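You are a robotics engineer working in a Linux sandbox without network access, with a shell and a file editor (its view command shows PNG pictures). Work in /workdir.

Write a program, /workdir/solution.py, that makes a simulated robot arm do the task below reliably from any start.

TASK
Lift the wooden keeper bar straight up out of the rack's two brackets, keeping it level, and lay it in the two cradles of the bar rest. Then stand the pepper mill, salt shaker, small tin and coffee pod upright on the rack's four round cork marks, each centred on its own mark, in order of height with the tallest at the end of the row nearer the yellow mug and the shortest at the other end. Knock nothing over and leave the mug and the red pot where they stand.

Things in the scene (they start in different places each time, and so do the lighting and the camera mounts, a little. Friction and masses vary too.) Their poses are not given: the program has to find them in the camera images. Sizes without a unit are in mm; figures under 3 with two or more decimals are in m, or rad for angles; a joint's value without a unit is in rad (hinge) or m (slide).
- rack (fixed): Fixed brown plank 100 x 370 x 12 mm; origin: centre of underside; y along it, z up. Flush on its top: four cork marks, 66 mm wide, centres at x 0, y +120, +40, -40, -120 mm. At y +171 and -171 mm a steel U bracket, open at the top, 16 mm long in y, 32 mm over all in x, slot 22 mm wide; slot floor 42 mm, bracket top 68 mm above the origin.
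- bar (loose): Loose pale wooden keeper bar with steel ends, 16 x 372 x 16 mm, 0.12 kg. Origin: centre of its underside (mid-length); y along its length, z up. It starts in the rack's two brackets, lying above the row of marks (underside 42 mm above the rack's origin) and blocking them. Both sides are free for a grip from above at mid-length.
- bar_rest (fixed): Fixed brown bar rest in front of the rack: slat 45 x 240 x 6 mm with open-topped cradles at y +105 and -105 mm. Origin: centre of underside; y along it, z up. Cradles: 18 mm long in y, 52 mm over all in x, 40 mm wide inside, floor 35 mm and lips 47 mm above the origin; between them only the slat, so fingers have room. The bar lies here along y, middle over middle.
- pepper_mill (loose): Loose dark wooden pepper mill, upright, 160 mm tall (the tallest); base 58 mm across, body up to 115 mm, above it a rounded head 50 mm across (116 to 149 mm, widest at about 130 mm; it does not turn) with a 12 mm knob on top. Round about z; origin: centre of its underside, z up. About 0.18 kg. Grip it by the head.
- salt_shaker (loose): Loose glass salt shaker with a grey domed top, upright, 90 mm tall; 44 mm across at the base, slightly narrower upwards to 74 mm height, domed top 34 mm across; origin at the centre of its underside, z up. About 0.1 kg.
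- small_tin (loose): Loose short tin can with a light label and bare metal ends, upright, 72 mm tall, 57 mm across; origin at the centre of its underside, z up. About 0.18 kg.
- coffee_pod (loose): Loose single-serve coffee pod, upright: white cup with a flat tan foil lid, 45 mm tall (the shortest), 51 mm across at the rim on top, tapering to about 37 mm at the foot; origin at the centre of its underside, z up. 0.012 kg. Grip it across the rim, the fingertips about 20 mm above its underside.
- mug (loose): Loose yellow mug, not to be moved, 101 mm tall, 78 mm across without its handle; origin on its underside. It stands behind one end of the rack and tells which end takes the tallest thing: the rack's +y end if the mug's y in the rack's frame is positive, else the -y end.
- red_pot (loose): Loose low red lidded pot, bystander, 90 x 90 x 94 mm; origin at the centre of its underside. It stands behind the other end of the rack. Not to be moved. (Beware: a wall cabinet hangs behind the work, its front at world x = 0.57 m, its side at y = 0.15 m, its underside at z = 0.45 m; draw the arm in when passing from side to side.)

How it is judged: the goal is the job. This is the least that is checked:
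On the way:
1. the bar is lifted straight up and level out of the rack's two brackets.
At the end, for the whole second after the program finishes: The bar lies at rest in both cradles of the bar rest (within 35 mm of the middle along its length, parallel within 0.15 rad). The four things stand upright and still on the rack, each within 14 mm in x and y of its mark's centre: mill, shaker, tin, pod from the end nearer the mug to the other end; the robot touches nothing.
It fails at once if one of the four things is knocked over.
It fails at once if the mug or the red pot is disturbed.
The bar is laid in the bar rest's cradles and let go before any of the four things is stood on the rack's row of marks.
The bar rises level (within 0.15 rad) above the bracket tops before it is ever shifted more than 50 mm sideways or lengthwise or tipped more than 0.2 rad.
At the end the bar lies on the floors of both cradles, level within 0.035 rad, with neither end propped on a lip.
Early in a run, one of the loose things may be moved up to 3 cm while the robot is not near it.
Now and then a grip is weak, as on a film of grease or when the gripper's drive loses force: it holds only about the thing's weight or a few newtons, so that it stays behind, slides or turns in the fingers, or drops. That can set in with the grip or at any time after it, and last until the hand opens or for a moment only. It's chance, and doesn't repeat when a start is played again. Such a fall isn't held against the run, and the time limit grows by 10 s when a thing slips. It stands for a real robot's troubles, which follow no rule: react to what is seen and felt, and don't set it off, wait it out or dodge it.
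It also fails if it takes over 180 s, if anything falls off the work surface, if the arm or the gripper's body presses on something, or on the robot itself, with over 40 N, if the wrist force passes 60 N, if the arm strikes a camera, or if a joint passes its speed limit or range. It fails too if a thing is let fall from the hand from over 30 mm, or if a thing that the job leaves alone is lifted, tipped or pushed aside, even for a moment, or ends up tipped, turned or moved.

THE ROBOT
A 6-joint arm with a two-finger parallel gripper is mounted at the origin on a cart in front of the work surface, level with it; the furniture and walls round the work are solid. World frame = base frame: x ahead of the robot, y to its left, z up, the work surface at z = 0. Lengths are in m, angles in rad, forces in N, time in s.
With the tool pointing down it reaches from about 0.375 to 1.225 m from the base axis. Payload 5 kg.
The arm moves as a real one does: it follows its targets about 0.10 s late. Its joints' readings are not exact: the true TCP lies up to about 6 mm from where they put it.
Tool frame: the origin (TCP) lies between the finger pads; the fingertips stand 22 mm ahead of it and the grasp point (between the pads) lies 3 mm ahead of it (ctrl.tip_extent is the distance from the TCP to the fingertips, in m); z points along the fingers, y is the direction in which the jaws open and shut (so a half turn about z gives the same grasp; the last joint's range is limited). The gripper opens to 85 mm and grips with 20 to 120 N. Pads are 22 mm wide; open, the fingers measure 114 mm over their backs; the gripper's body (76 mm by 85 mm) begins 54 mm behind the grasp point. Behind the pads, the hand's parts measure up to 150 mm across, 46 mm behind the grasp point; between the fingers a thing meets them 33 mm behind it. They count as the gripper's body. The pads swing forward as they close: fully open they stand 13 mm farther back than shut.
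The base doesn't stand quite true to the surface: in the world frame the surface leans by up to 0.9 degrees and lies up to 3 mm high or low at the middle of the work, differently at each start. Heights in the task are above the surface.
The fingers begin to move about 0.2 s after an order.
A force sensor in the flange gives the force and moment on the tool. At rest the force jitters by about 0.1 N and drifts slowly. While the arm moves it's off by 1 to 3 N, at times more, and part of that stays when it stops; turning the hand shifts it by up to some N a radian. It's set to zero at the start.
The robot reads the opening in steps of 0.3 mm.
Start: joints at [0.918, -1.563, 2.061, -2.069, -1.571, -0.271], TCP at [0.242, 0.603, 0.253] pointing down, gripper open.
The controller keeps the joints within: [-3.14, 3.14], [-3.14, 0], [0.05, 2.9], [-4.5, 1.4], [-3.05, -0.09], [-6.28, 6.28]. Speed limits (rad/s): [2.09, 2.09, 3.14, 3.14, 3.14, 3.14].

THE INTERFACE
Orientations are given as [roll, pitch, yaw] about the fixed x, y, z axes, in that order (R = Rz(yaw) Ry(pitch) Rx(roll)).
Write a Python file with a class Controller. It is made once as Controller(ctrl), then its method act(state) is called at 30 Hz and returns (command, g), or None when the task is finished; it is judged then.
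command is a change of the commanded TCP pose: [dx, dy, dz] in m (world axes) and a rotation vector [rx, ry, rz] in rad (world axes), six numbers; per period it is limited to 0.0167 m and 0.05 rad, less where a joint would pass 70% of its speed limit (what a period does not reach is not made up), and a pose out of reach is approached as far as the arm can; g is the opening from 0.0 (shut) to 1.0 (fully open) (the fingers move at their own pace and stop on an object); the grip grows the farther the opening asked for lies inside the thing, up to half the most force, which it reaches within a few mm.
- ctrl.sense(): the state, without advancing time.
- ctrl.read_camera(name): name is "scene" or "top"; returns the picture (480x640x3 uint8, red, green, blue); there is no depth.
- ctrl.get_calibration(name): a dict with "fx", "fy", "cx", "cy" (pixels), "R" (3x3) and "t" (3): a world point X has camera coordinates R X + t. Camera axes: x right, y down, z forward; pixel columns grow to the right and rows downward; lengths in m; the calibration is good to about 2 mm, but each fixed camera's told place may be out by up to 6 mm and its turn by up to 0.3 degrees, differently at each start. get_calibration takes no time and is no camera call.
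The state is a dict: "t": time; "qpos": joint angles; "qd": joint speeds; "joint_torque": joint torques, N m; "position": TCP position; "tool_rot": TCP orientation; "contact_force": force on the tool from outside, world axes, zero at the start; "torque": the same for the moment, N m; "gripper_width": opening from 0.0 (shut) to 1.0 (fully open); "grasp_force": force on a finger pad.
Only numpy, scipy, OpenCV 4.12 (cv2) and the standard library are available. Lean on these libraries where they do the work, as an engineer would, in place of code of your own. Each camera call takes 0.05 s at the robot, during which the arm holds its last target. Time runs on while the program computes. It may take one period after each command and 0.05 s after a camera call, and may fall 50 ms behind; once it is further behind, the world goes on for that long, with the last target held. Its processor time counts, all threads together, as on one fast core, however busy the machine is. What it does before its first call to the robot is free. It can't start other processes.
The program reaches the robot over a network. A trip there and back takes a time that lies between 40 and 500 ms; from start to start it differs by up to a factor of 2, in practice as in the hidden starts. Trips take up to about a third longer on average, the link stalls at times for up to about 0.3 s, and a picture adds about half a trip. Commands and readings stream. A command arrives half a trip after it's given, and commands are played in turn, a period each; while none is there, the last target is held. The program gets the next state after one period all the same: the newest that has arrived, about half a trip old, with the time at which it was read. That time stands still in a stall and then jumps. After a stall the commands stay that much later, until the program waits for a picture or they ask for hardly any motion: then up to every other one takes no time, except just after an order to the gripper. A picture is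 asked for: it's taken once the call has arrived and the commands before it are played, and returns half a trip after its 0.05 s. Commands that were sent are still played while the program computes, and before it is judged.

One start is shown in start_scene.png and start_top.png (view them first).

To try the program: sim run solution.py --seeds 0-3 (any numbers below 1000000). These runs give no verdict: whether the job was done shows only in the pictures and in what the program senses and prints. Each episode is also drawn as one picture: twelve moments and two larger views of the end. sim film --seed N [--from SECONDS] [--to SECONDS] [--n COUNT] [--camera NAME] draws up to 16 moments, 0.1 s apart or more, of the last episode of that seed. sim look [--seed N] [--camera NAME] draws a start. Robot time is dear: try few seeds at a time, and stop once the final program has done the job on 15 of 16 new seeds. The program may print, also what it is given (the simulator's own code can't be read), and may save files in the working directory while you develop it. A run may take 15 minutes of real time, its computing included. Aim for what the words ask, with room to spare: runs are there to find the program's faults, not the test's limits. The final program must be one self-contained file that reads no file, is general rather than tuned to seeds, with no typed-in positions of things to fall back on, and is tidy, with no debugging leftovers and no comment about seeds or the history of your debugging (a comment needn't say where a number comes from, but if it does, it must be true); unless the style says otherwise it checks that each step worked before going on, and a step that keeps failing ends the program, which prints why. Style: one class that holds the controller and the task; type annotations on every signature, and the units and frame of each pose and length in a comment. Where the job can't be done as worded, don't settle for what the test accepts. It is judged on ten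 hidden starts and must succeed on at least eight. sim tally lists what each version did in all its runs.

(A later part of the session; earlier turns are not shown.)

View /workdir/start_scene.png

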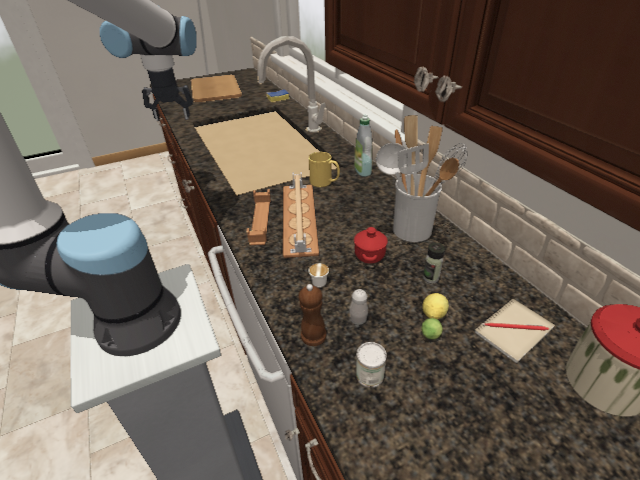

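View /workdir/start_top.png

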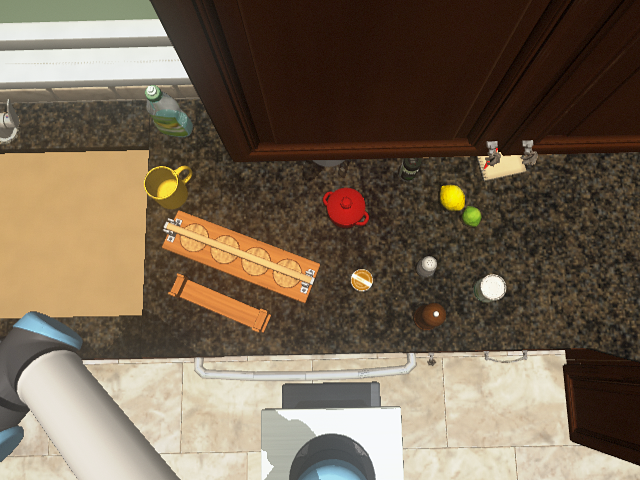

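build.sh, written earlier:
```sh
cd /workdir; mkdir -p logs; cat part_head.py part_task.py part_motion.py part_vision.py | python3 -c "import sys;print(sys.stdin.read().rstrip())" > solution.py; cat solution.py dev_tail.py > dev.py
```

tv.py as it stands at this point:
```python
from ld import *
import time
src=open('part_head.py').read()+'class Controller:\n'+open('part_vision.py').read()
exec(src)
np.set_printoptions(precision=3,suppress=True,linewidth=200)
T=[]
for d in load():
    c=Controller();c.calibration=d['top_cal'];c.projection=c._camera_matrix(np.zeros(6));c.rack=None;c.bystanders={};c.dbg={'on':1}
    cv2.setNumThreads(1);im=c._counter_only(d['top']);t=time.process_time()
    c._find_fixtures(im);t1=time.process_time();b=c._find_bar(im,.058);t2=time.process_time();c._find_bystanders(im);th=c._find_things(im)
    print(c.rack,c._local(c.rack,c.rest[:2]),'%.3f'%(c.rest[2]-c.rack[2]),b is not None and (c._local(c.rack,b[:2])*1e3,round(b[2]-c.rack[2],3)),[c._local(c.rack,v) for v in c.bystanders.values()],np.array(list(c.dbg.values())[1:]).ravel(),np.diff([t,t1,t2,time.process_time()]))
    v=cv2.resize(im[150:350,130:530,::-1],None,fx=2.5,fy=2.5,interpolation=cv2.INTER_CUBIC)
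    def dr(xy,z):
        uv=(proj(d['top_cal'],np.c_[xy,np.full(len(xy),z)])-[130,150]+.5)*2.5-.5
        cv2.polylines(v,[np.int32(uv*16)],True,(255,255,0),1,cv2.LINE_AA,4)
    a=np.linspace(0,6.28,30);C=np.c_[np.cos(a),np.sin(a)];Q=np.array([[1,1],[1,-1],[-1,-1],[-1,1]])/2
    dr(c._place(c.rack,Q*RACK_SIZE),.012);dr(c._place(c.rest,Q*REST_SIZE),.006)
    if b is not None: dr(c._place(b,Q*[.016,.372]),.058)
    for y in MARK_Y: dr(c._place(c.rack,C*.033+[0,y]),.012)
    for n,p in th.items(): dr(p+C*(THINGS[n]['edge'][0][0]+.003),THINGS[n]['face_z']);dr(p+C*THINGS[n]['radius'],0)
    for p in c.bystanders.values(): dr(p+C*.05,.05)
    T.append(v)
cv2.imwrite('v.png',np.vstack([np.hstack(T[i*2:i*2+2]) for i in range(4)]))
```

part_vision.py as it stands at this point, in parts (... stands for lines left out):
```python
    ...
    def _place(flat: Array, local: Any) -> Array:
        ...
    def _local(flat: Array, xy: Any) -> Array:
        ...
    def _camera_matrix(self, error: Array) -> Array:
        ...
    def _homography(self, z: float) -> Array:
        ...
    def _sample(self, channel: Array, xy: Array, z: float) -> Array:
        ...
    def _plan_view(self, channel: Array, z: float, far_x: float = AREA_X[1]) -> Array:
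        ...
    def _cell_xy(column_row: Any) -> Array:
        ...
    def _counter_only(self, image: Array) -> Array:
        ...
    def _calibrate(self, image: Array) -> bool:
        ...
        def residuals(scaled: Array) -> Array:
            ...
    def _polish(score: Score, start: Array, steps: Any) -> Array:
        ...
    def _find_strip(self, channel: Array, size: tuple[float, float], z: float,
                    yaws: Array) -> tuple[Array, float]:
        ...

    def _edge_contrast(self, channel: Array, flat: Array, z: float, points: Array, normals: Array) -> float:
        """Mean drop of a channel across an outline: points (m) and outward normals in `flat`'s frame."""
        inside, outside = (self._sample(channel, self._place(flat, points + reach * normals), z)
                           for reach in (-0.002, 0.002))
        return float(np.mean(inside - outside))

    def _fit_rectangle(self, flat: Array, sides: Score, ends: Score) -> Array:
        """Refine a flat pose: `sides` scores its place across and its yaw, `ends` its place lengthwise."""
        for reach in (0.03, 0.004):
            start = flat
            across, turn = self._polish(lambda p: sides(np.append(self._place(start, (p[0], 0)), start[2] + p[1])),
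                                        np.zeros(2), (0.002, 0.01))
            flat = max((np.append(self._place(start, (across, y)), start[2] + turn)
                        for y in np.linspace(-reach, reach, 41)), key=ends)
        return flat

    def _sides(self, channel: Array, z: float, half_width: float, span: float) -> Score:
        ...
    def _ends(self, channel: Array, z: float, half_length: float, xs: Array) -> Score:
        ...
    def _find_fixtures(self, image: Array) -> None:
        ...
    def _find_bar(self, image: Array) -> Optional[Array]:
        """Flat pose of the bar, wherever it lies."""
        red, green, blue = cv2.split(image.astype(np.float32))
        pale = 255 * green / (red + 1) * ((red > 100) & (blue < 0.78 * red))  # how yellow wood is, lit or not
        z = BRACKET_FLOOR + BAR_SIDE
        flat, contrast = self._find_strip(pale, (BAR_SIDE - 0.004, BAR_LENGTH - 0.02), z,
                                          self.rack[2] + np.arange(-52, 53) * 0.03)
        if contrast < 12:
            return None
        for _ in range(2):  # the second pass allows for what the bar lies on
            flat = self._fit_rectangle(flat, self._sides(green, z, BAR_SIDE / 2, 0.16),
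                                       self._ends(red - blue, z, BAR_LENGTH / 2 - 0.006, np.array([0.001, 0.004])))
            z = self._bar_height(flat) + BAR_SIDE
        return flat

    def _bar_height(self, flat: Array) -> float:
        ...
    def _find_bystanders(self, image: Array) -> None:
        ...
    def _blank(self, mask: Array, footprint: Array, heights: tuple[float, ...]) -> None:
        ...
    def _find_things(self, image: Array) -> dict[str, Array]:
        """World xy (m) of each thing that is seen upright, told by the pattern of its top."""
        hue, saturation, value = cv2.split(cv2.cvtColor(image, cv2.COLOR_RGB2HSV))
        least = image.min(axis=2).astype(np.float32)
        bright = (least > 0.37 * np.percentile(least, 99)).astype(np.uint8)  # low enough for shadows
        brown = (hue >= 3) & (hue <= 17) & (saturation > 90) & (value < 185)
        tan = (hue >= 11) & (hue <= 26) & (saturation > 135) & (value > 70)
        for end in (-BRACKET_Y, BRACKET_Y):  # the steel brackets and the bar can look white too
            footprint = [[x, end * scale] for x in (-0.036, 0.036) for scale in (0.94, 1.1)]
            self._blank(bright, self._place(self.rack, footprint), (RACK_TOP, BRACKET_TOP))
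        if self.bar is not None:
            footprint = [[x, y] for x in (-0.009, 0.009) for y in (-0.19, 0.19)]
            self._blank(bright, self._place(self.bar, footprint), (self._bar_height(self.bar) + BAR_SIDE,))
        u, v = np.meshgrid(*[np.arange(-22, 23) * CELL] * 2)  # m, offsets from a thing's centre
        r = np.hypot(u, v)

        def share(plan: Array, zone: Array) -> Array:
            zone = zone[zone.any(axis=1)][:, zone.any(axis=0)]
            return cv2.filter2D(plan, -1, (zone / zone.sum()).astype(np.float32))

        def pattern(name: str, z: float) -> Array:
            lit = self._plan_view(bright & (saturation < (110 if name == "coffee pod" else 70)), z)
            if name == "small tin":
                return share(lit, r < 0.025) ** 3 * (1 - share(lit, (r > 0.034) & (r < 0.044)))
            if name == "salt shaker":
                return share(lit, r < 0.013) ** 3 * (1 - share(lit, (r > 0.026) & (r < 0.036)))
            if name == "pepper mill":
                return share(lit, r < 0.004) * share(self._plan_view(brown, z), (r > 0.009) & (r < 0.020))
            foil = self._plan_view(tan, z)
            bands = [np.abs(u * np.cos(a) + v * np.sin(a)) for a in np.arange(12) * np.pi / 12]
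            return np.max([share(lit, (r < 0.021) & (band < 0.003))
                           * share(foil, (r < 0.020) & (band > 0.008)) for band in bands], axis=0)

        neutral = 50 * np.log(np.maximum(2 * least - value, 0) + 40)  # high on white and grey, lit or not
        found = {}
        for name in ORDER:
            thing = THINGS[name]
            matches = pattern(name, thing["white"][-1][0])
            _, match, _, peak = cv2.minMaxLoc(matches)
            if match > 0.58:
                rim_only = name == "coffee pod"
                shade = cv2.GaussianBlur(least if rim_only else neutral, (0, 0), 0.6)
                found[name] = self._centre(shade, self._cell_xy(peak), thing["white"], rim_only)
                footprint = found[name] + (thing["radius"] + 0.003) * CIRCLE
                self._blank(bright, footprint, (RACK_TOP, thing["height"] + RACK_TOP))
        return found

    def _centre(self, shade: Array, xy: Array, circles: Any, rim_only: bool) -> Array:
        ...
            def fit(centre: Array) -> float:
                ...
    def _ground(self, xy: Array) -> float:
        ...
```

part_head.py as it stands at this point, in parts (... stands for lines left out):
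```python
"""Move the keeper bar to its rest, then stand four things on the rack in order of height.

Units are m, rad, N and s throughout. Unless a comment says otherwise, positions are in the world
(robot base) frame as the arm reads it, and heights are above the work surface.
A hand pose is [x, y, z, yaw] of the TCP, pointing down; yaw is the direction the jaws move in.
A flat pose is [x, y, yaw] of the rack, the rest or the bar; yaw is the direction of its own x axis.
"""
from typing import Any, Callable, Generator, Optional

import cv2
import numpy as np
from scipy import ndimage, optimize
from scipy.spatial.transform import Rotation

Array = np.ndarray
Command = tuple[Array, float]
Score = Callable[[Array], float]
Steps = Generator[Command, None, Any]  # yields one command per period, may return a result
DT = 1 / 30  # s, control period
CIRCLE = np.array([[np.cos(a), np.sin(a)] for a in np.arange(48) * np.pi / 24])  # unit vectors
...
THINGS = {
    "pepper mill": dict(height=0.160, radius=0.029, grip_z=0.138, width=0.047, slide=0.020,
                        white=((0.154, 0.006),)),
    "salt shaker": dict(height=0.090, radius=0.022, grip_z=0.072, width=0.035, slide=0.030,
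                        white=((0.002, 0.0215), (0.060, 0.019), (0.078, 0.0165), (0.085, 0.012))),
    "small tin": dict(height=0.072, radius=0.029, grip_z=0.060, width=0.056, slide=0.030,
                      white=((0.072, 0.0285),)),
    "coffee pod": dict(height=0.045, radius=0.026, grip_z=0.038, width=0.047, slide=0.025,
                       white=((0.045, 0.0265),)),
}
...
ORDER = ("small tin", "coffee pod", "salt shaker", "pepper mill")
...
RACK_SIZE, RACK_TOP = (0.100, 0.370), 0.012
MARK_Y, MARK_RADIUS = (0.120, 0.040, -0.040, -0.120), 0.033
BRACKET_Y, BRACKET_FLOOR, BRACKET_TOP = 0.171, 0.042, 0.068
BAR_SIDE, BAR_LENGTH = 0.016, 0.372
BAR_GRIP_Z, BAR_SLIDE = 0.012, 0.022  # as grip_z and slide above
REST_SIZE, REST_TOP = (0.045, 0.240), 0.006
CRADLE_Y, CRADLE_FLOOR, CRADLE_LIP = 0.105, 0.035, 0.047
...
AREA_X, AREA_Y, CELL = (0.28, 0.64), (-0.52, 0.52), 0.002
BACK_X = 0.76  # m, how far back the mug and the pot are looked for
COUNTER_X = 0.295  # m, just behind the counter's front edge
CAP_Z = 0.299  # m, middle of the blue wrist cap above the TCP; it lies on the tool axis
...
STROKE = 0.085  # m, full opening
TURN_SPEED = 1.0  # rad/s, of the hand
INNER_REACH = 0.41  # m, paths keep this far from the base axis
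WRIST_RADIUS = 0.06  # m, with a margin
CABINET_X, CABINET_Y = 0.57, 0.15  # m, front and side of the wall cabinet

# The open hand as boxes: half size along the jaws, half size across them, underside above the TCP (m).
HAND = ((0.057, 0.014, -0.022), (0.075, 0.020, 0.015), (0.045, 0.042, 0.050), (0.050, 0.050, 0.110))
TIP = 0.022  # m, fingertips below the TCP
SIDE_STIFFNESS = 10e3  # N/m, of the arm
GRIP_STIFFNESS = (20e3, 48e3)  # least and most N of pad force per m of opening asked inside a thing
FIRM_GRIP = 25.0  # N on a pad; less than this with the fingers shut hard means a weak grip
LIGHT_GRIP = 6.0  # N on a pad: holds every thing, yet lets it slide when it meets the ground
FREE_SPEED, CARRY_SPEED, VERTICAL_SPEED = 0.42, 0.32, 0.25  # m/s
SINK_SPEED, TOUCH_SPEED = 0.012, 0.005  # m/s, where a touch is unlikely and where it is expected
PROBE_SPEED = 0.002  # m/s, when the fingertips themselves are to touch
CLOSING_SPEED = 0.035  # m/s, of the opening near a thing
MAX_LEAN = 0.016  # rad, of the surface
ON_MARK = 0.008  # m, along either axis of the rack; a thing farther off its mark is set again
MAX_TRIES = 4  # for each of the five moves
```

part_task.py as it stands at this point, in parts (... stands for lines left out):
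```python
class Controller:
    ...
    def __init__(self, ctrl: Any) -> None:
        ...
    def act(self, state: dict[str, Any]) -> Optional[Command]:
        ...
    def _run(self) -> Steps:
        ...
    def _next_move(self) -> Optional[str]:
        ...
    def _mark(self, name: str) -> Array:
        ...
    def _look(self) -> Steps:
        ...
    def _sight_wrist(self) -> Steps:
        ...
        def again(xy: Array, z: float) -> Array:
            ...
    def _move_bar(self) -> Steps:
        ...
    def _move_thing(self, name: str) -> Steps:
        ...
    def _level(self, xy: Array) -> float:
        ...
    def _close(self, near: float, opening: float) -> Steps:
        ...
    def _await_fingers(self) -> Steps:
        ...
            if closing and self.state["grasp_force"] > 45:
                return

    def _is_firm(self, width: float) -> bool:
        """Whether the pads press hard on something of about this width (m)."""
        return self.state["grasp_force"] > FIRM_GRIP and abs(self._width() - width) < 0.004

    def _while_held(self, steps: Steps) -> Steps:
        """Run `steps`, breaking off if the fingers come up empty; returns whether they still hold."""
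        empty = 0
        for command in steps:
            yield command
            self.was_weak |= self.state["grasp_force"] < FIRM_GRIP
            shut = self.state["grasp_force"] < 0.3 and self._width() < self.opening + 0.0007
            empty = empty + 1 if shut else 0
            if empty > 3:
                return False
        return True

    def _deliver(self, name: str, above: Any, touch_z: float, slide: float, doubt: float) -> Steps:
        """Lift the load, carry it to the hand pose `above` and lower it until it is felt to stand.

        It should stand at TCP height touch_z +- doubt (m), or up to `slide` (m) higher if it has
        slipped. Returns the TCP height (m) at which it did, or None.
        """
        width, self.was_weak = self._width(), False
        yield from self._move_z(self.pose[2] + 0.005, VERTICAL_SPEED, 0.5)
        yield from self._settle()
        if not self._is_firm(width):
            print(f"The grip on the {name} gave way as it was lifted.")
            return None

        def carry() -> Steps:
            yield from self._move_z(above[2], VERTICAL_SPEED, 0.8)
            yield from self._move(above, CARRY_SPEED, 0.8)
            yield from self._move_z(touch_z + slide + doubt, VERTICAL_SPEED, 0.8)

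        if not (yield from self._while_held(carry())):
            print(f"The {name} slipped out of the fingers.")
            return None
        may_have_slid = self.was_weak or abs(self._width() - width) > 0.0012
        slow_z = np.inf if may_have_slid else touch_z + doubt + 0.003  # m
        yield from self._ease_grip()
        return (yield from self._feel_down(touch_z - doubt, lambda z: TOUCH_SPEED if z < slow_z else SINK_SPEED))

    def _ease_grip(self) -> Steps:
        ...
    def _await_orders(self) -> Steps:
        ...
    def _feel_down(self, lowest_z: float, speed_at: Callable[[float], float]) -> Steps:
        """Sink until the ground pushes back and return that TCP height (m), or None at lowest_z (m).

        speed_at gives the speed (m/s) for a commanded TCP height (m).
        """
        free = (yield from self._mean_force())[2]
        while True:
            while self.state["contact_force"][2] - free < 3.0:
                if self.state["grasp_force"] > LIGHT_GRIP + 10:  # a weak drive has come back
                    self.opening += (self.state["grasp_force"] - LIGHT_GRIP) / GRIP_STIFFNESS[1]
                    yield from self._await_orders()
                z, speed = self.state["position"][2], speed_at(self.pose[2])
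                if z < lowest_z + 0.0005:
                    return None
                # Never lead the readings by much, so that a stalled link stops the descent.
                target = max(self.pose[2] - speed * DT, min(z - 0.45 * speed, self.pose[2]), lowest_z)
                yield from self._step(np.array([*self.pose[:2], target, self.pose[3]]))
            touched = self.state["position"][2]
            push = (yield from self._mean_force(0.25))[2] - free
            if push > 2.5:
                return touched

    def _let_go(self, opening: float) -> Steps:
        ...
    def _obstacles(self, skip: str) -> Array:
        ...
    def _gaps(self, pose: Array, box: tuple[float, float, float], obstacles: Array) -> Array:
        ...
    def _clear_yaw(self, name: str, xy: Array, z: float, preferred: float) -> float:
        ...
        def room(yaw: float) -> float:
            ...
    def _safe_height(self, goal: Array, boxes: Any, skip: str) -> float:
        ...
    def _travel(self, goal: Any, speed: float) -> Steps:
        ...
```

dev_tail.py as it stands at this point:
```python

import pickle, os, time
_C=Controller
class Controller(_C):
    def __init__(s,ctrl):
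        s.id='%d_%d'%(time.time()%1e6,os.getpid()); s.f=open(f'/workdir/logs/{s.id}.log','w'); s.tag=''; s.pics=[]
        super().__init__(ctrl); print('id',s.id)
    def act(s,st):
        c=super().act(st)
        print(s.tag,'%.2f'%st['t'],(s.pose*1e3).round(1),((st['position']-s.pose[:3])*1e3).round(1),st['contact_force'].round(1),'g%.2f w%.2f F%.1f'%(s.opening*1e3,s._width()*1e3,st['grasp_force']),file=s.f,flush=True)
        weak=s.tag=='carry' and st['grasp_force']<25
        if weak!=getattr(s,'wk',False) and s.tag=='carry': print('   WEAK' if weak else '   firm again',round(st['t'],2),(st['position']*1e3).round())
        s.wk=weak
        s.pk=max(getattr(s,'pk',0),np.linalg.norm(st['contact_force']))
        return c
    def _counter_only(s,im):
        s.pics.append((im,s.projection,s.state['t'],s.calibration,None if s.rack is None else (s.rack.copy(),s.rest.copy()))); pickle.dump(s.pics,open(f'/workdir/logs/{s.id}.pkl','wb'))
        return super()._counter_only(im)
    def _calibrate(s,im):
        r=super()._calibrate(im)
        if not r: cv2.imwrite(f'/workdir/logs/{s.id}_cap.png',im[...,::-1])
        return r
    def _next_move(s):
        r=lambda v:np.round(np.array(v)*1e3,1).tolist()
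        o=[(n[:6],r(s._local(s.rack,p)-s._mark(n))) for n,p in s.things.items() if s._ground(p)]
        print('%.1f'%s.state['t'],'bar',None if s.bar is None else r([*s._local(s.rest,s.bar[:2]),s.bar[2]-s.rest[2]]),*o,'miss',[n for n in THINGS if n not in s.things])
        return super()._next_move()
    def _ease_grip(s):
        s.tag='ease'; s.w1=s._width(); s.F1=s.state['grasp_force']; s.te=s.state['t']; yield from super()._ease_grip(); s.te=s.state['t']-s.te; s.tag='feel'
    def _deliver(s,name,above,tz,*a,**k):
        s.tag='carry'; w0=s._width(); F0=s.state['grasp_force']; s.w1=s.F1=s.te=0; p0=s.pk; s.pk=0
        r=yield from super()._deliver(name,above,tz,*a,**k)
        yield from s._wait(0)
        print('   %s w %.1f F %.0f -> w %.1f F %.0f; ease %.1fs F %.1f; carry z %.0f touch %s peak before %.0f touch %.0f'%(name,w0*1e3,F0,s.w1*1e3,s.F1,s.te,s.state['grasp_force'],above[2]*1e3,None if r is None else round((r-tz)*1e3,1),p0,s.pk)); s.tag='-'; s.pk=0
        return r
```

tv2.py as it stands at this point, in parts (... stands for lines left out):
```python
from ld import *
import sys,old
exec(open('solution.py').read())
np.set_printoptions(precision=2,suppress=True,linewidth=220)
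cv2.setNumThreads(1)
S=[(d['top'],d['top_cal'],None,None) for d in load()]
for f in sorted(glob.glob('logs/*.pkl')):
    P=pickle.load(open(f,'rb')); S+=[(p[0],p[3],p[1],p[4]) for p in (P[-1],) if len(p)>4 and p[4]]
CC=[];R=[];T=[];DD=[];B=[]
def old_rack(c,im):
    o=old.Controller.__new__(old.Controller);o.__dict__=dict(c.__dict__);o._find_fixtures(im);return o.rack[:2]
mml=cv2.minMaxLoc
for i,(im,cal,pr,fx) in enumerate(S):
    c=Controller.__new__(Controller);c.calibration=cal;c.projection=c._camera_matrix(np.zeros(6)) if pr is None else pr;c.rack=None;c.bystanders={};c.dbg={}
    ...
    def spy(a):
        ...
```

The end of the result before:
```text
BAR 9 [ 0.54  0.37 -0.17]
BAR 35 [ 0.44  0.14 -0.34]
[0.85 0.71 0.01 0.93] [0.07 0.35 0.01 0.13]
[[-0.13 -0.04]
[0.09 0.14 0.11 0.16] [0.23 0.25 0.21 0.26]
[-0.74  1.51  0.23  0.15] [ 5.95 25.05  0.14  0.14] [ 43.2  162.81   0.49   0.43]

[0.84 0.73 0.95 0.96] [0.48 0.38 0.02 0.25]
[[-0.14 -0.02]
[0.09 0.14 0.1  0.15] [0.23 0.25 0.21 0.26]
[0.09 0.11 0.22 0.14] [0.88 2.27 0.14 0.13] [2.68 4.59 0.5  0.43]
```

```bash
cd /workdir; grep -n dbg solution.py; time sim run dev.py --seeds 10-13
```

```text
seed 10: ran (104.74 s, 1.65 s of it while the program computed)
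  peaks (forces smoothed over 0.04 s; joint_speed as a share of its limit): {'wrist_N': 24.26, 'joint_speed': 0.58}
  printed:
    id 223555_2408
    0.0 bar [122.1, -17.5, 25.8] miss []
       bar w 15.1 F 58 -> w 15.1 F 59; ease 1.5s F 5.1; carry z 112 touch 1.0 peak before 5 touch 12
    16.2 bar [-2.1, 0.6, 0.2] miss []
       small tin w 56.2 F 49 -> w 55.8 F 64; ease 1.5s F 8.6; carry z 200 touch 1.7 peak before 14 touch 37
    35.3 bar [-2.1, 0.5, 0.1] ('small ', [-0.7, 0.5]) miss []
       coffee pod w 47.6 F 59 -> w 47.3 F 61; ease 2.3s F 6.9; carry z 241 touch -0.3 peak before 22 touch 19
    55.6 bar [-2.1, 0.5, 0.1] ('small ', [-0.7, 0.4]) ('coffee', [-0.7, -2.4]) miss []
       salt shaker w 33.8 F 58 -> w 33.8 F 59; ease 2.3s F 10.5; carry z 204 touch 0.8 peak before 15 touch 19
    73.4 bar [-2.1, 0.6, 0.1] ('small ', [-0.8, 0.5]) ('coffee', [-0.7, -2.4]) ('salt s', [-1.1, -1.2]) miss []
       WEAK 78.86 [ 466. -211.  137.]
    The grip on the pepper mill gave way as it was lifted.
       pepper mill w 45.7 F 53 -> w 0.0 F 0; ease 0.0s F 7.5; carry z 278 touch None peak before 25 touch 13
    82.5 bar [-2.1, 0.6, 0.2] ('small ', [-0.8, 0.4]) ('coffee', [-0.7, -2.3]) ('salt s', [-1.2, -1.0]) miss []
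       pepper mill w 46.0 F 46 -> w 45.3 F 62; ease 2.3s F 8.0; carry z 278 touch 1.0 peak before 11 touch 17
    Giving up at 102.8 s: the pepper mill has toppled or is out of sight
seed 11: ran (94.79 s, 1.5 s of it while the program computed)
  peaks (forces smoothed over 0.04 s; joint_speed as a share of its limit): {'wrist_N': 21.62, 'joint_speed': 0.57}
  printed:
    id 223554_2409
    0.0 bar [114.6, -1.1, -3.0] miss []
       bar w 14.8 F 58 -> w 14.8 F 59; ease 1.5s F 7.9; carry z 112 touch -1.3 peak before 13 touch 18
    15.9 bar [-2.3, 0.1, 0.3] miss []
       small tin w 56.2 F 47 -> w 55.8 F 64; ease 1.5s F 8.8; carry z 210 touch -2.1 peak before 18 touch 30
    35.4 bar [-2.3, 0.0, 0.4] ('small ', [-2.1, -2.0]) miss []
       coffee pod w 47.6 F 59 -> w 47.3 F 62; ease 2.3s F 7.2; carry z 149 touch 0.3 peak before 21 touch 16
    52.7 bar [-2.3, 0.1, 0.3] ('small ', [-2.2, -2.0]) ('coffee', [-1.9, -1.3]) miss []
       salt shaker w 32.5 F 56 -> w 32.5 F 59; ease 2.5s F 10.6; carry z 204 touch 1.5 peak before 15 touch 20
    71.7 bar [-2.3, 0.1, 0.5] ('small ', [-2.2, -1.9]) ('coffee', [-1.9, -1.4]) ('salt s', [-0.6, -1.3]) miss []
       pepper mill w 45.0 F 60 -> w 45.0 F 61; ease 2.3s F 7.6; carry z 278 touch 0.7 peak before 23 touch 14
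    Giving up at 92.9 s: the pepper mill has toppled or is out of sight
seed 12: ran (99.49 s, 1.53 s of it while the program computed)
  peaks (forces smoothed over 0.04 s; joint_speed as a share of its limit): {'wrist_N': 20.48, 'joint_speed': 0.58}
  printed:
    id 223554_2407
    0.0 bar [115.3, -16.6, -8.6] miss []
       bar w 15.1 F 58 -> w 15.1 F 58; ease 1.5s F 7.6; carry z 112 touch -1.9 peak before 4 touch 19
    16.4 bar [0.0, 0.4, -1.7] miss []
       small tin w 55.8 F 61 -> w 55.8 F 64; ease 1.5s F 9.6; carry z 268 touch -2.6 peak before 20 touch 20
    37.0 bar [-0.1, 0.5, -2.0] ('small ', [-0.1, -0.5]) miss []
       coffee pod w 47.3 F 57 -> w 47.0 F 61; ease 2.3s F 7.6; carry z 241 touch 0.1 peak before 22 touch 23
    57.7 bar [-0.1, -45.1, -3.0] ('small ', [-0.0, -0.5]) ('coffee', [0.1, -2.1]) miss []
       bar w 15.1 F 58 -> w 15.1 F 58; ease 1.5s F 8.3; carry z 112 touch 0.2 peak before 14 touch 17
    73.4 bar [0.9, 44.8, 3.4] ('small ', [-0.1, -0.5]) ('coffee', [-0.0, -2.1]) miss []
       bar w 15.1 F 58 -> w 15.1 F 58; ease 1.5s F 7.4; carry z 112 touch -0.4 peak before 17 touch 17
    89.0 bar [0.5, -45.1, -0.7] ('small ', [-0.1, -0.5]) ('coffee', [0.1, -2.2]) miss []
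       WEAK 94.69 [374. 244.  46.]
    The grip on the bar gave way as it was lifted.
       bar w 15.1 F 59 -> w 0.0 F 0; ease 0.0s F 24.0; carry z 112 touch None peak before 19 touch 2
    97.5 bar [0.4, -44.5, 0.6] ('small ', [-0.1, -0.5]) ('coffee', [0.1, -2.2]) miss []
    Giving up at 97.5 s: the bar is still not in its place after 4 tries
seed 13: ran (91.07 s, 1.54 s of it while the program computed)
  peaks (forces smoothed over 0.04 s; joint_speed as a share of its limit): {'wrist_N': 24.36, 'joint_speed': 0.56}
  printed:
    id 223554_2411
    0.0 bar [116.1, -20.9, -47.0] miss []
       bar w 15.1 F 59 -> w 15.1 F 58; ease 1.5s F 5.6; carry z 112 touch 0.6 peak before 4 touch 12
    15.0 bar [-0.4, 0.7, -0.2] miss []
       small tin w 55.8 F 56 -> w 55.8 F 64; ease 1.6s F 7.2; carry z 176 touch 1.8 peak before 19 touch 17
    32.4 bar [-0.4, 0.6, -0.2] ('small ', [1.6, -0.2]) miss []
       coffee pod w 47.3 F 59 -> w 47.3 F 61; ease 2.4s F 7.3; carry z 241 touch -0.4 peak before 16 touch 17
    52.3 bar [-0.4, 0.5, -0.1] ('small ', [1.6, -0.4]) ('coffee', [0.3, -2.6]) miss []
       salt shaker w 34.2 F 58 -> w 33.8 F 59; ease 2.3s F 11.6; carry z 280 touch -1.0 peak before 14 touch 24
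    72.5 bar [-0.4, 0.5, -0.3] ('small ', [1.6, -0.4]) ('coffee', [0.3, -2.7]) ('salt s', [1.8, 0.6]) miss []
       pepper mill w 45.7 F 50 -> w 45.3 F 62; ease 2.3s F 7.6; carry z 244 touch -0.1 peak before 25 touch 14
    89.2 bar [-0.4, 0.5, -0.2] ('small ', [1.6, -0.4]) ('coffee', [0.3, -2.6]) ('salt s', [2.4, 0.3]) ('pepper', [0.2, -0.3]) miss []
    Done at 89.2 s: the bar is in its rest, the things are on their marks.
seed 10 drawn, picture: /workdir/pics/film_60_10.png
seed 11 drawn, picture: /workdir/pics/film_60_11.png
seed 12 drawn, picture: /workdir/pics/film_60_12.png
seed 13 drawn, picture: /workdir/pics/film_60_13.png
4 run

real	4m15.277s
user	0m0.055s
sys	0m0.018s
```

```bash
cd /workdir; python3 -c "
import pickle,cv2,numpy as np
T=[]
for i,k in (('223555_2408',-1),('223554_2409',-1),('223554_2407',2),('223554_2407',3)):
  P=pickle.load(open(f'logs/{i}.pkl','rb'))
  T.append(cv2.resize(P[k][0][180:350,110:340,::-1],None,fx=4,fy=4,interpolation=cv2.INTER_CUBIC))
cv2.imwrite('v.png',np.vstack([np.hstack(T[:2]),np.hstack(T[2:])]))"; awk '$2>78.2&&$2<80.2&&NR%3==0' logs/223555_2408.log;  awk '$2>94.2&&$2<95.8&&NR%3==0' logs/223554_2407.log; awk '$2>32&&$2<33.6&&NR%2==0' logs/223555_2408.log
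```

View /workdir/v.png

```text
- 78.22 [ 466.  -211.4  137.1 -355.5] [-0.  0. -0.] [-0.7 -0.4  0.4] g42.00 w57.48 F0.0
- 78.32 [ 466.  -211.4  137.1 -355.5] [-0.  0. -0.] [-0.6 -0.5  0.8] g42.00 w53.21 F0.0
- 78.40 [ 466.  -211.4  137.1 -355.5] [-0.  0. -0.] [-0.5 -0.3  0.6] g42.00 w50.91 F0.0
- 78.52 [ 466.  -211.4  137.1 -355.5] [ 0.1 -0.1  0.1] [-1.7  1.3 11.7] g42.00 w46.64 F20.7
carry 78.59 [ 466.  -211.4  138.1 -355.5] [ 0.3 -0.3 -0.5] [-2.8  2.1 10.2] g42.00 w45.66 F59.7
carry 78.71 [ 466.  -211.4  141.2 -355.5] [ 0.3 -0.2 -3.6] [-0.  -0.3  3.3] g42.00 w45.33 F61.6
carry 78.78 [ 466.  -211.4  142.1 -355.5] [ 0.2 -0.2 -4.6] [-0.5 -0.2  1.1] g42.00 w45.98 F32.7
carry 78.92 [ 466.  -211.4  142.1 -355.5] [-0.1  0.1 -4.6] [-0.1 -0.8 -0.8] g42.00 w46.97 F8.4
carry 78.97 [ 466.  -211.4  142.1 -355.5] [-0.1  0.1 -3.7] [ 0.3 -0.1 -0.9] g42.00 w46.97 F6.8
- 79.12 [ 466.  -211.4  142.1 -355.5] [ 0.  -0.  -0.5] [ 0.8 -0.7 -1.4] g73.00 w46.97 F7.5
- 79.22 [ 466.  -211.4  142.1 -355.5] [ 0.   0.  -0.1] [ 0.7 -0.5 -1.1] g73.00 w46.97 F8.7
- 79.33 [ 466.  -211.4  142.1 -355.5] [-0.  0. -0.] [ 0.3 -0.9 -0.8] g73.00 w46.97 F8.7
- 79.41 [ 466.  -211.4  142.1 -355.5] [-0.  0. -0.] [ 0.6 -0.7 -0.9] g73.00 w46.97 F8.7
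- 79.48 [ 466.  -211.4  142.1 -355.5] [-0.  0. -0.] [ 0.5 -0.7 -1.1] g73.00 w46.97 F8.7
- 79.60 [ 466.  -211.4  142.1 -355.5] [-0.  0. -0.] [-0.  -0.6 -0.5] g73.00 w58.79 F0.0
- 79.72 [ 466.  -211.4  143.7 -355.5] [-0.   0.  -1.6] [ 0.3 -0.6 -0.5] g73.00 w72.92 F0.0
- 79.81 [ 466.  -211.4  158.4 -355.5] [ -0.    0.  -16.3] [ 0.2 -0.5 -0.6] g73.00 w72.92 F0.0
- 79.88 [ 466.  -211.4  182.7 -355.5] [ -0.    0.  -40.6] [-0.2 -0.7 -0.4] g73.00 w72.92 F0.0
- 80.01 [ 466.  -211.4  202.2 -355.5] [ -0.1   0.1 -59.7] [-0.2 -0.5 -1.4] g73.00 w72.92 F0.0
- 80.09 [ 465.6 -209.9  207.2 -355.5] [  0.1  -1.2 -59.2] [-0.3 -0.9 -2.6] g85.00 w72.92 F0.0
- 80.19 [ 462.  -196.6  208.  -356. ] [  3.9 -14.7 -42.3] [-0.5 -0.6 -0.5] g85.00 w72.92 F0.0
- 94.26 [ 374.2  243.9   45.5 -338.9] [-0. -0. -0.] [-0.9  0.1  0.4] g11.00 w17.74 F0.0
- 94.35 [ 374.2  243.9   45.5 -338.9] [0.1 0.  0.1] [-4.9 -1.1 12.2] g11.00 w15.11 F54.2
- 94.45 [ 374.2  243.9   45.5 -338.9] [0.2 0.  0.1] [-1.7 -0.2  4.7] g11.00 w15.11 F58.3
carry 94.54 [ 374.1  243.9   47.1 -338.9] [ 0.2 -0.  -1.5] [-0.3  0.5  2.1] g11.00 w15.11 F59.2
carry 94.66 [ 374.1  243.9   50.5 -338.9] [ 0.2 -0.  -4.9] [-0.5  0.5  0.7] g11.00 w15.44 F25.2
carry 94.76 [ 374.1  243.9   50.5 -338.9] [ 0.2 -0.  -4.9] [-0.4  0.5  0.6] g11.00 w15.44 F24.5
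carry 94.85 [ 374.1  243.9   50.5 -338.9] [ 0.  -0.  -4.8] [-1.1  0.2 -1.2] g11.00 w15.44 F24.3
carry 94.96 [ 374.1  243.9   50.5 -338.9] [-0.1 -0.  -2.3] [-0.7  0.8 -0.4] g11.00 w15.44 F24.1
carry 95.03 [ 374.1  243.9   50.5 -338.9] [-0.   0.  -0.7] [-0.6 -0.1 -0.2] g11.00 w15.44 F24.0
- 95.13 [ 374.1  243.9   50.5 -338.9] [-0.  -0.  -0.1] [-0.4 -0.4 -0.6] g45.00 w15.44 F24.0
- 95.25 [ 374.1  243.9   50.5 -338.9] [-0.1 -0.  -0. ] [-0.4 -0.1 -1.1] g45.00 w15.44 F24.0
- 95.35 [ 374.1  243.9   50.5 -338.9] [-0.1 -0.  -0. ] [-0.6 -0.  -0.9] g45.00 w15.44 F24.0
- 95.43 [ 374.1  243.9   50.5 -338.9] [-0.1 -0.  -0. ] [-0.6 -0.  -0.9] g45.00 w15.44 F24.0
- 95.53 [ 374.1  243.9   50.5 -338.9] [-0.1 -0.  -0. ] [-0.9  0.1 -0.2] g45.00 w16.09 F1.1
- 95.64 [ 374.1  243.9   50.5 -338.9] [-0. -0. -0.] [-0.4  0.   0.1] g45.00 w31.20 F0.0
- 95.76 [ 374.1  243.9   52.1 -338.9] [-0.  -0.  -1.6] [-0.4 -0.2 -0.1] g45.00 w45.00 F0.0
feel 32.04 [ 495.8  169.1   73.3 -355.7] [-0.2  0.   1.8] [ 0.3  0.1 -2.6] g56.85 w56.82 F6.6
feel 32.11 [ 495.8  169.1   73.  -355.7] [-0.2  0.   1.8] [-0.1 -0.1 -1.8] g56.85 w56.82 F6.6
feel 32.21 [ 495.8  169.1   72.6 -355.7] [-0.2  0.   1.6] [-0.2 -0.5 -2.3] g56.85 w56.82 F6.6
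feel 32.27 [ 495.8  169.1   72.3 -355.7] [-0.2  0.   1.6] [-0.3 -0.4 -2. ] g56.85 w56.82 F6.6
feel 32.34 [ 495.8  169.1   72.1 -355.7] [-0.1  0.   1.5] [-1.6 -1.6  2.8] g56.85 w56.82 F6.9
feel 32.41 [ 495.8  169.1   72.1 -355.7] [ 0.1 -0.   1.4] [-3.8 -1.3 10.2] g56.85 w56.82 F7.7
feel 32.48 [ 495.8  169.1   72.1 -355.7] [0.4 0.  1.3] [-4.7 -0.7 14.2] g56.85 w56.82 F8.1
feel 32.53 [ 495.8  169.1   72.1 -355.7] [0.5 0.  1.1] [-5.9 -0.1 17.1] g56.85 w56.82 F8.4
- 32.61 [ 495.8  169.1   72.1 -355.7] [0.5 0.1 0.8] [-6.6  0.3 19. ] g82.00 w56.82 F8.6
- 32.67 [ 495.8  169.1   72.1 -355.7] [0.5 0.1 0.7] [-5.6  0.2 16.1] g82.00 w56.82 F8.5
- 32.68 [ 495.8  169.1   72.1 -355.7] [0.6 0.1 0.7] [-6.1  0.4 18.2] g82.00 w56.82 F8.6
- 32.80 [ 495.8  169.1   72.1 -355.7] [0.6 0.1 0.6] [-7.3  0.4 20.4] g82.00 w56.82 F8.8
- 32.87 [ 495.8  169.1   72.1 -355.7] [0.6 0.1 0.6] [-7.6  0.4 20.7] g82.00 w56.82 F8.8
- 32.93 [ 495.8  169.1   72.1 -355.7] [0.6 0.1 0.6] [-7.4  0.  20.4] g82.00 w56.82 F8.8
- 33.01 [ 495.8  169.1   72.1 -355.7] [0.6 0.1 0.6] [-7.3  0.2 20.3] g82.00 w56.82 F8.8
- 33.08 [ 495.8  169.1   72.1 -355.7] [0.6 0.1 0.6] [-7.4  0.  20.5] g82.00 w56.82 F8.8
- 33.14 [ 495.8  169.1   72.1 -355.7] [0.3 0.1 0.4] [-1.5  0.   0.5] g82.00 w61.42 F0.0
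- 33.20 [ 495.8  169.1   72.1 -355.7] [0.1 0.  0.1] [-1.2 -0.2  0.1] g82.00 w69.63 F0.0
- 33.27 [ 495.8  169.1   72.1 -355.7] [0. 0. 0.] [-1.1 -0.3  0.3] g82.00 w78.50 F0.0
- 33.34 [ 495.8  169.1   77.  -355.7] [-0.   0.  -4.9] [-1.3 -0.3  0.3] g82.00 w82.11 F0.0
- 33.40 [ 495.8  169.1   88.4 -355.7] [ -0.    0.  -16.2] [-1.5 -0.4  0.5] g82.00 w82.11 F0.0
- 33.48 [ 495.8  169.1  104.6 -355.7] [ -0.    0.  -32.5] [-1.6 -0.2  0.4] g82.00 w82.11 F0.0
- 33.53 [ 495.8  169.1  120.9 -355.7] [ -0.    0.  -48.7] [-1.  -0.4  0.4] g82.00 w82.11 F0.0
- 33.59 [ 495.8  169.1  132.3 -355.7] [ -0.1   0.  -60. ] [-1.2 -0.4 -0.3] g82.00 w82.11 F0.0
```

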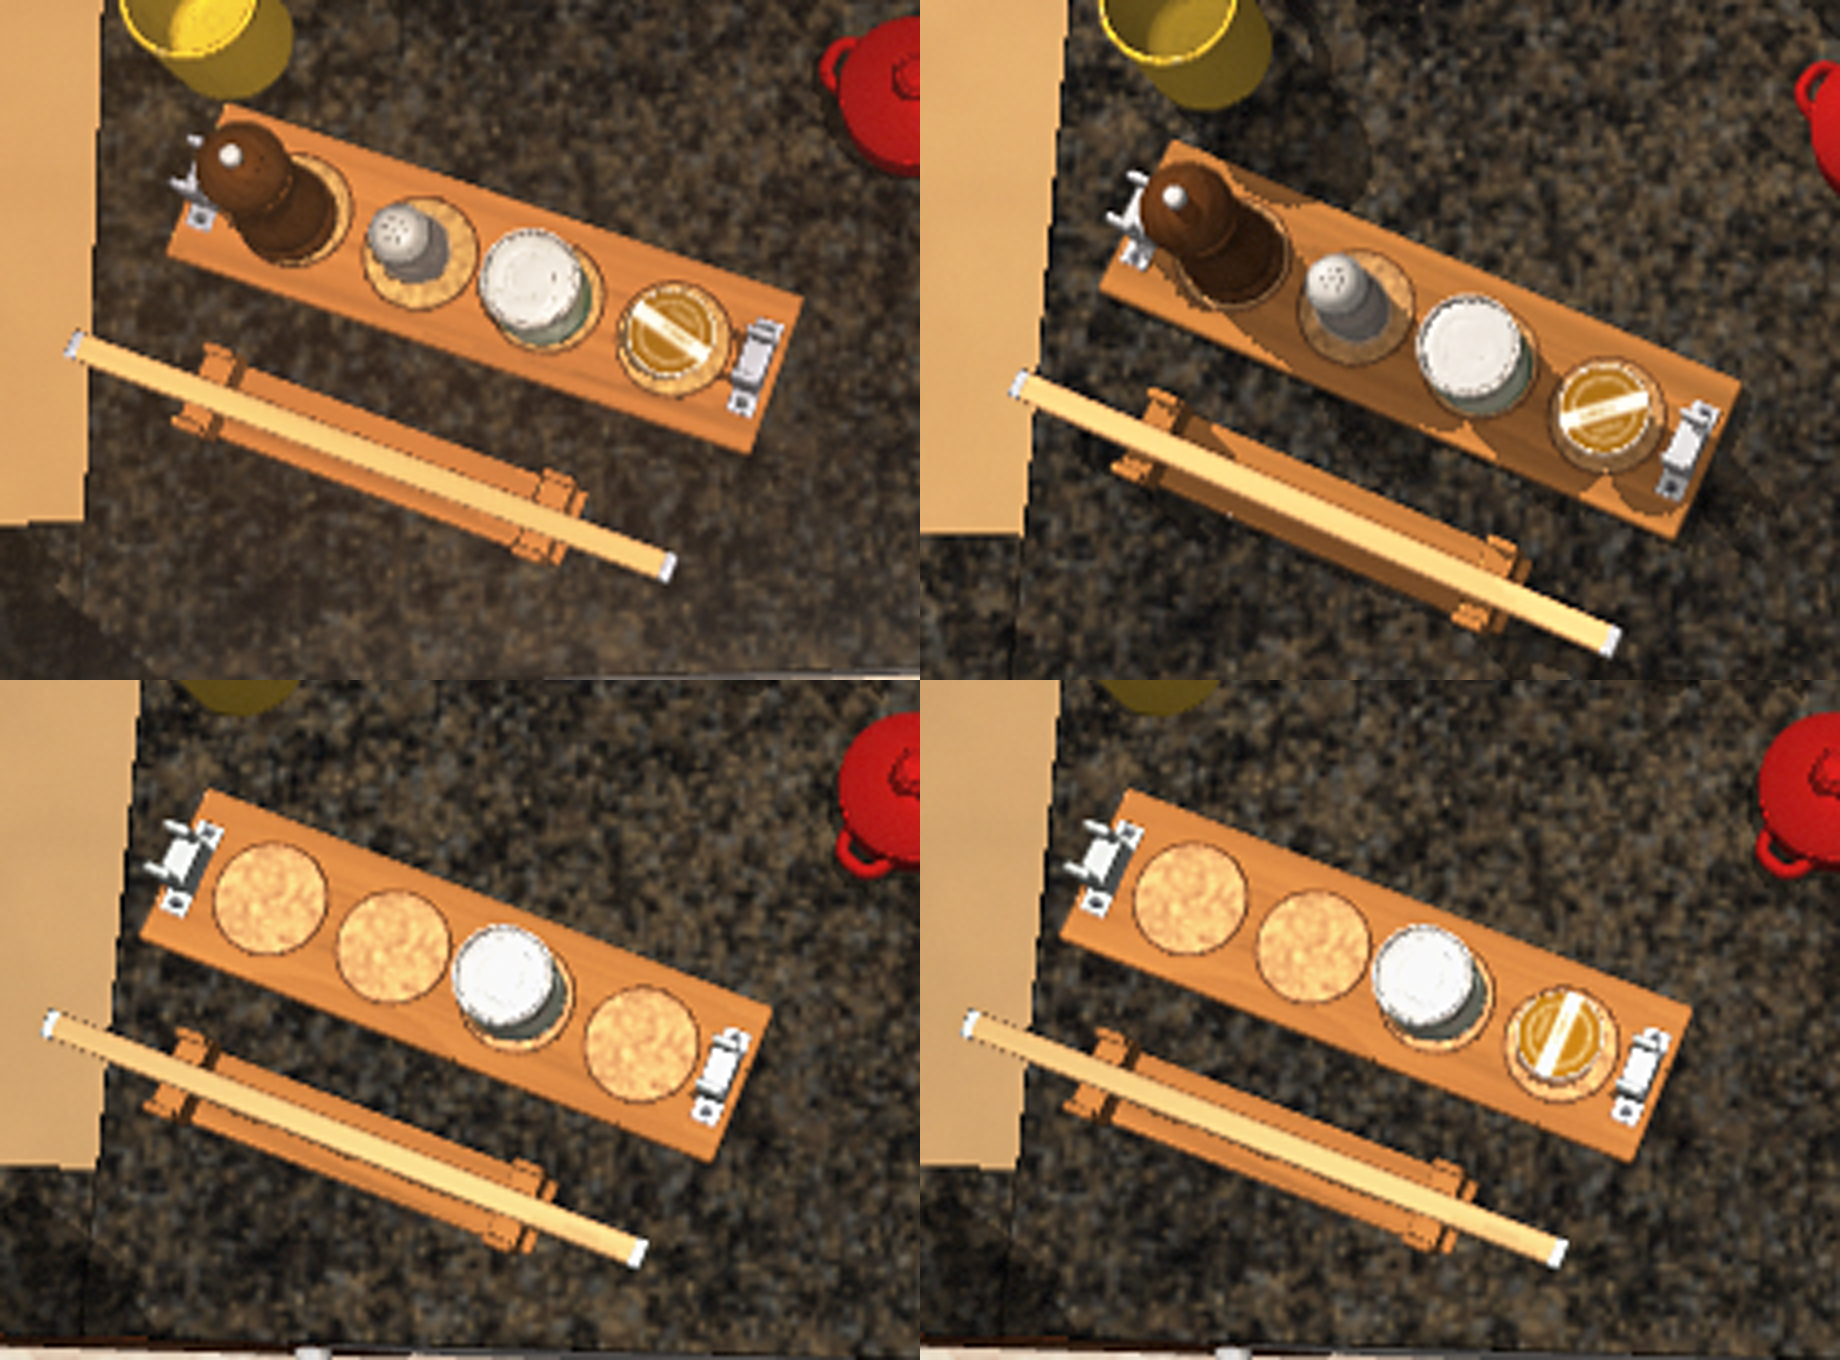

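```bash
cd /workdir; python3 - <<'E'
s=open('part_vision.py').read()
s=s.replace("        for end in (-BRACKET_Y, BRACKET_Y):  # the steel","        knobs = bright & (saturation < 70)  # kept whole: the mill's knob can show in front of a bracket\n        for end in (-BRACKET_Y, BRACKET_Y):  # the steel")
s=s.replace('''                return share(lit, r < 0.004) * share(self._plan_view(brown, z), (r > 0.009) & (r < 0.020))''','''                head = share(self._plan_view(brown, z), (r > 0.009) & (r < 0.020))
                return share(self._plan_view(knobs, z), r < 0.004) * head''')
s=s.replace('''sides: Score, ends: Score) -> Array:
        """Refine a flat pose: `sides` scores its place across and its yaw, `ends` its place lengthwise."""
        for reach in (0.03, 0.004):''','''sides: Score, ends: Score, first_reach: float = 0.03) -> Array:
        """Refine a flat pose: across and in yaw by `sides`, lengthwise within first_reach (m) by `ends`."""
        for reach, step in ((first_reach, 0.002), (0.003, 0.0003)):''').replace("np.linspace(-reach, reach, 41)","np.arange(-reach, reach, step)")
a=s.index("        for _ in range(2):  # the second pass allows for what the bar");b=s.index("            z = self._bar_height(flat) + BAR")
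s=s[:a]+'''        tint = (red - blue) / (red + 1)
        ends = np.outer((-1, 1), (0, BAR_LENGTH / 2))  # m, in the bar's frame

        def steel_ends(pose: Array) -> float:
            wood, steel = (self._place(pose, ends * scale) for scale in (0.945, 0.985))
            return float(np.min((self._sample(tint, wood, z) - self._sample(tint, steel, z))
                                * self._sample(green, steel, z)))

        for reach in (0.15, 0.01):  # the second pass allows for what the bar lies on
            flat = self._fit_rectangle(flat, self._sides(green, z, BAR_SIDE / 2, 0.14), steel_ends, reach)
'''+s[b:]
open('part_vision.py','w').write(s)
s=open('part_head.py').read()
s=s.replace("FIRM_GRIP = 25.0","FIRM_GRIP = 40.0")
open('part_head.py','w').write(s)
s=open('part_task.py').read()
a=s.index('    def _while_held');b=s.index('    def _ease_grip')
s=s[:a]+'''    def _while_held(self, steps: Steps, stop_if_weak: bool = False) -> Steps:
        """Run `steps`, breaking off if the fingers come up empty; returns whether they still hold."""
        empty = 0
        for command in steps:
            yield command
            self.was_weak |= self.state["grasp_force"] < FIRM_GRIP
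            if stop_if_weak and self.was_weak:
                break
            shut = self.state["grasp_force"] < 0.3 and self._width() < self.opening + 0.0007
            empty = empty + 1 if shut else 0
            if empty > 3:
                return False
        return True

    def _deliver(self, name: str, above: Any, touch_z: float, slide: float, doubt: float) -> Steps:
        """Lift the load, carry it to the hand pose `above` and lower it until it is felt to stand.

        It should stand at TCP height touch_z +- doubt (m), or up to `slide` (m) higher if it has
        slipped. Returns the TCP height (m) at which it did, or None.
        """
        start, width, self.was_weak = self.pose.copy(), self._width(), False
        yield from self._move_z(start[2] + 0.005, VERTICAL_SPEED, 0.5)
        yield from self._settle()
        if not self._is_firm(width):
            print(f"The grip on the {name} gave way at lift-off.")
            return None
        yield from self._while_held(self._move_z(above[2], VERTICAL_SPEED, CARRY_ACCELERATION), stop_if_weak=True)
        if self.was_weak:
            print(f"The grip on the {name} weakened; putting it back.")
            above, touch_z, doubt = self.pose.copy(), start[2], 0.002
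        onward = chain(self._move(above, CARRY_SPEED, CARRY_ACCELERATION),
                       self._move_z(min(touch_z + slide + doubt, above[2]), VERTICAL_SPEED, CARRY_ACCELERATION))
        if not (yield from self._while_held(onward)):
            print(f"The {name} slipped out of the fingers.")
            return None
        may_have_slid = self.was_weak or abs(self._width() - width) > 0.0012
        slow_z = np.inf if may_have_slid else touch_z + doubt + 0.003  # m
        yield from self._ease_grip()
        touched = yield from self._feel_down(touch_z - doubt, lambda z: TOUCH_SPEED if z < slow_z else SINK_SPEED)
        return None if may_have_slid else touched

'''+s[b:]
s=s.replace("slipped. Returns the TCP height (m) at which it did, or None.","slipped. Returns the TCP height (m) at which it did, or None if the grip was in any doubt.")
s=s.replace('''            while self.state["contact_force"][2] - free < 3.0:
''','''            while self.state["contact_force"][2] - free < 3.0:
''')
open('part_task.py','w').write(s)
s=open('part_head.py').read()
s=s.replace("from typing","from itertools import chain\nfrom typing").replace("SINK_SPEED, TOUCH","CARRY_ACCELERATION = 0.8  # m/s^2\nSINK_SPEED, TOUCH")
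open('part_head.py','w').write(s)
E
sed -i 's/grasp_force'"'"'\]<25/grasp_force'"'"']<40/' dev_tail.py; sh build.sh
sed -i 's/for p in (P\[-1\],)/for p in (P[1:] if "22355" in f else P[-1:])/' tv2.py; python3 tv2.py | grep -E 'BAR|^\[|Err'
cat > inj_tail.py <<'E'

_D=Controller
class Controller(_D):
    """drops each load once by opening the fingers part-way along its carry"""
    def __init__(s,ctrl):
        super().__init__(ctrl); s.done=set(); s.cur=None; s.rng=np.random.default_rng(os.getpid())
    def _deliver(s,name,above,*a):
        if name not in s.done: s.cur=(name,s.pose[:2].copy(),np.array(above[:2]),s.rng.uniform(.02,.95))
        r=yield from super()._deliver(name,above,*a); s.cur=None; return r
    def act(s,st):
        c=super().act(st)
        if s.cur and c is not None:
            n,a,b,u=s.cur
            if np.linalg.norm(s.pose[:2]-a)>u*np.linalg.norm(b-a)-(0 if n=='bar' else .06):
                if s.pose[:2].tolist()==a.tolist(): return c
                if n not in s.done: print('   INJECT',n,round(u,2),round(st['t'],1)); s.done.add(n); s.t0=st['t']
                if st['t']-s.t0<.25: return c[0],c[1]+.009/.085
        return c
E
cat dev.py inj_tail.py > inj.py; time sim run inj.py --seeds 20-23
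```

```text
BAR 56 [ 0.4   0.33 -0.34]
[0.84 0.73 0.95 0.96] [0.48 0.46 0.02 0.66]
[[-0.26 -0.07]
[0.09 0.14 0.1  0.15] [0.23 0.25 0.21 0.26]
[-0.31  0.89  0.21  0.19] [1.14 5.43 0.12 0.14] [ 2.8  45.03  0.49  0.54]
seed 20: ran (63.62 s, 1.09 s of it while the program computed)
  peaks (forces smoothed over 0.04 s; joint_speed as a share of its limit): {'wrist_N': 40.35, 'joint_speed': 0.49}
  printed:
    id 224004_2539
    0.0 bar [117.2, 3.4, 35.9] miss []
       INJECT bar 0.45 6.7
       WEAK 7.34 [406. 230. 112.]
       bar w 15.1 F 58 -> w 19.4 F 0; ease 0.7s F 18.3; carry z 112 touch None peak before 5 touch 34
    11.4 bar [-12.9, 1.0, -2.3] miss []
       bar w 14.8 F 58 -> w 14.8 F 59; ease 1.5s F 6.3; carry z 112 touch 0.3 peak before 41 touch 15
    26.2 bar [-1.5, -0.6, 3.0] miss []
       INJECT small tin 0.38 32.8
       WEAK 33.17 [454.  -2. 176.]
    The small tin slipped out of the fingers.
       small tin w 55.8 F 61 -> w 0.0 F 0; ease 0.0s F 0.0; carry z 176 touch None peak before 16 touch 14
    36.2 bar [-1.5, -0.2, 3.3] miss []
       small tin w 57.5 F 49 -> w 56.2 F 51; ease 3.8s F 0.2; carry z 176 touch None peak before 21 touch 26
    Giving up at 61.8 s: the small tin has toppled or is out of sight
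seed 21: ran (69.68 s, 1.59 s of it while the program computed)
  peaks (forces smoothed over 0.04 s; joint_speed as a share of its limit): {'wrist_N': 27.63, 'joint_speed': 0.51}
  printed:
    id 224005_2540
    0.0 bar [116.4, -6.3, -29.2] miss []
       WEAK 5.39 [507. 225.  54.]
    The grip on the bar gave way at lift-off.
       bar w 15.1 F 59 -> w 0.0 F 0; ease 0.0s F 2.2; carry z 112 touch None peak before 5 touch 3
    8.3 bar [114.6, -5.7, -27.2] miss []
       INJECT bar 0.16 14.7
       WEAK 15.07 [463. 244. 112.]
    The bar slipped out of the fingers.
       bar w 15.1 F 59 -> w 0.0 F 0; ease 0.0s F 0.0; carry z 112 touch None peak before 11 touch 3
    17.9 bar [37.3, -0.2, -8.7] miss []
       bar w 13.8 F 59 -> w 13.8 F 59; ease 2.3s F 7.5; carry z 124 touch 10.8 peak before 27 touch 16
    34.2 bar [-0.6, -0.7, -0.2] miss []
       INJECT small tin 0.54 41.6
       WEAK 42.0 [481. -22. 268.]
    The small tin slipped out of the fingers.
       small tin w 56.2 F 52 -> w 0.0 F 0; ease 0.0s F 0.0; carry z 268 touch None peak before 17 touch 25
    45.0 bar [-0.6, -0.9, 0.2] miss []
    No firm grip on the small tin.
    52.6 bar [-0.6, -0.8, 0.2] miss []
    No firm grip on the small tin.
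    60.2 bar [-0.6, -1.2, -0.1] miss []
    No firm grip on the small tin.
    68.0 bar [-0.6, -1.1, 0.1] miss []
    Giving up at 68.0 s: the small tin is still not in its place after 4 tries
seed 22: ran (51.38 s, 1.02 s of it while the program computed)
  peaks (forces smoothed over 0.04 s; joint_speed as a share of its limit): {'wrist_N': 51.25, 'joint_speed': 0.5}
  printed:
    id 224004_2541
    0.0 bar [124.6, 11.2, 71.8] miss []
       WEAK 5.66 [495. 208.  54.]
    The grip on the bar gave way at lift-off.
       bar w 15.1 F 59 -> w 0.0 F 0; ease 0.0s F 6.8; carry z 112 touch None peak before 5 touch 4
    8.8 bar [122.6, 11.0, 69.3] miss []
       INJECT bar 0.5 15.8
       WEAK 16.23 [410. 225. 112.]
       bar w 15.1 F 59 -> w 10.8 F 0; ease 0.8s F 23.9; carry z 112 touch None peak before 4 touch 47
    20.6 bar [-12.2, 2.1, -0.3] miss []
       bar w 15.1 F 58 -> w 14.8 F 59; ease 1.6s F 7.3; carry z 112 touch 0.1 peak before 52 touch 13
    35.9 bar [-0.5, 0.8, 0.5] miss []
       INJECT small tin 0.24 43.5
       WEAK 43.99 [ 475. -135.  268.]
    The small tin slipped out of the fingers.
       small tin w 56.2 F 48 -> w 0.0 F 0; ease 0.0s F 0.0; carry z 268 touch None peak before 15 touch 28
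    Giving up at 49.5 s: the small tin has toppled or is out of sight
seed 23: stopped at 7.93 s: the force at the wrist passed 60 N (7.93 s, 0.28 s of it while the program computed)
  peaks (forces smoothed over 0.04 s; joint_speed as a share of its limit): {'wrist_N': 60.35, 'joint_speed': 0.36}
  printed:
    id 224005_2542
    0.0 bar [117.1, 7.6, 24.2] miss []
       INJECT bar 0.57 6.5
       WEAK 6.93 [416. 256. 112.]
seed 20 drawn, picture: /workdir/pics/film_64_20.png
seed 21 drawn, picture: /workdir/pics/film_64_21.png
seed 22 drawn, picture: /workdir/pics/film_64_22.png
seed 23 drawn, picture: /workdir/pics/film_64_23.png
4 run

real	4m11.939s
user	0m0.073s
sys	0m0.012s
```

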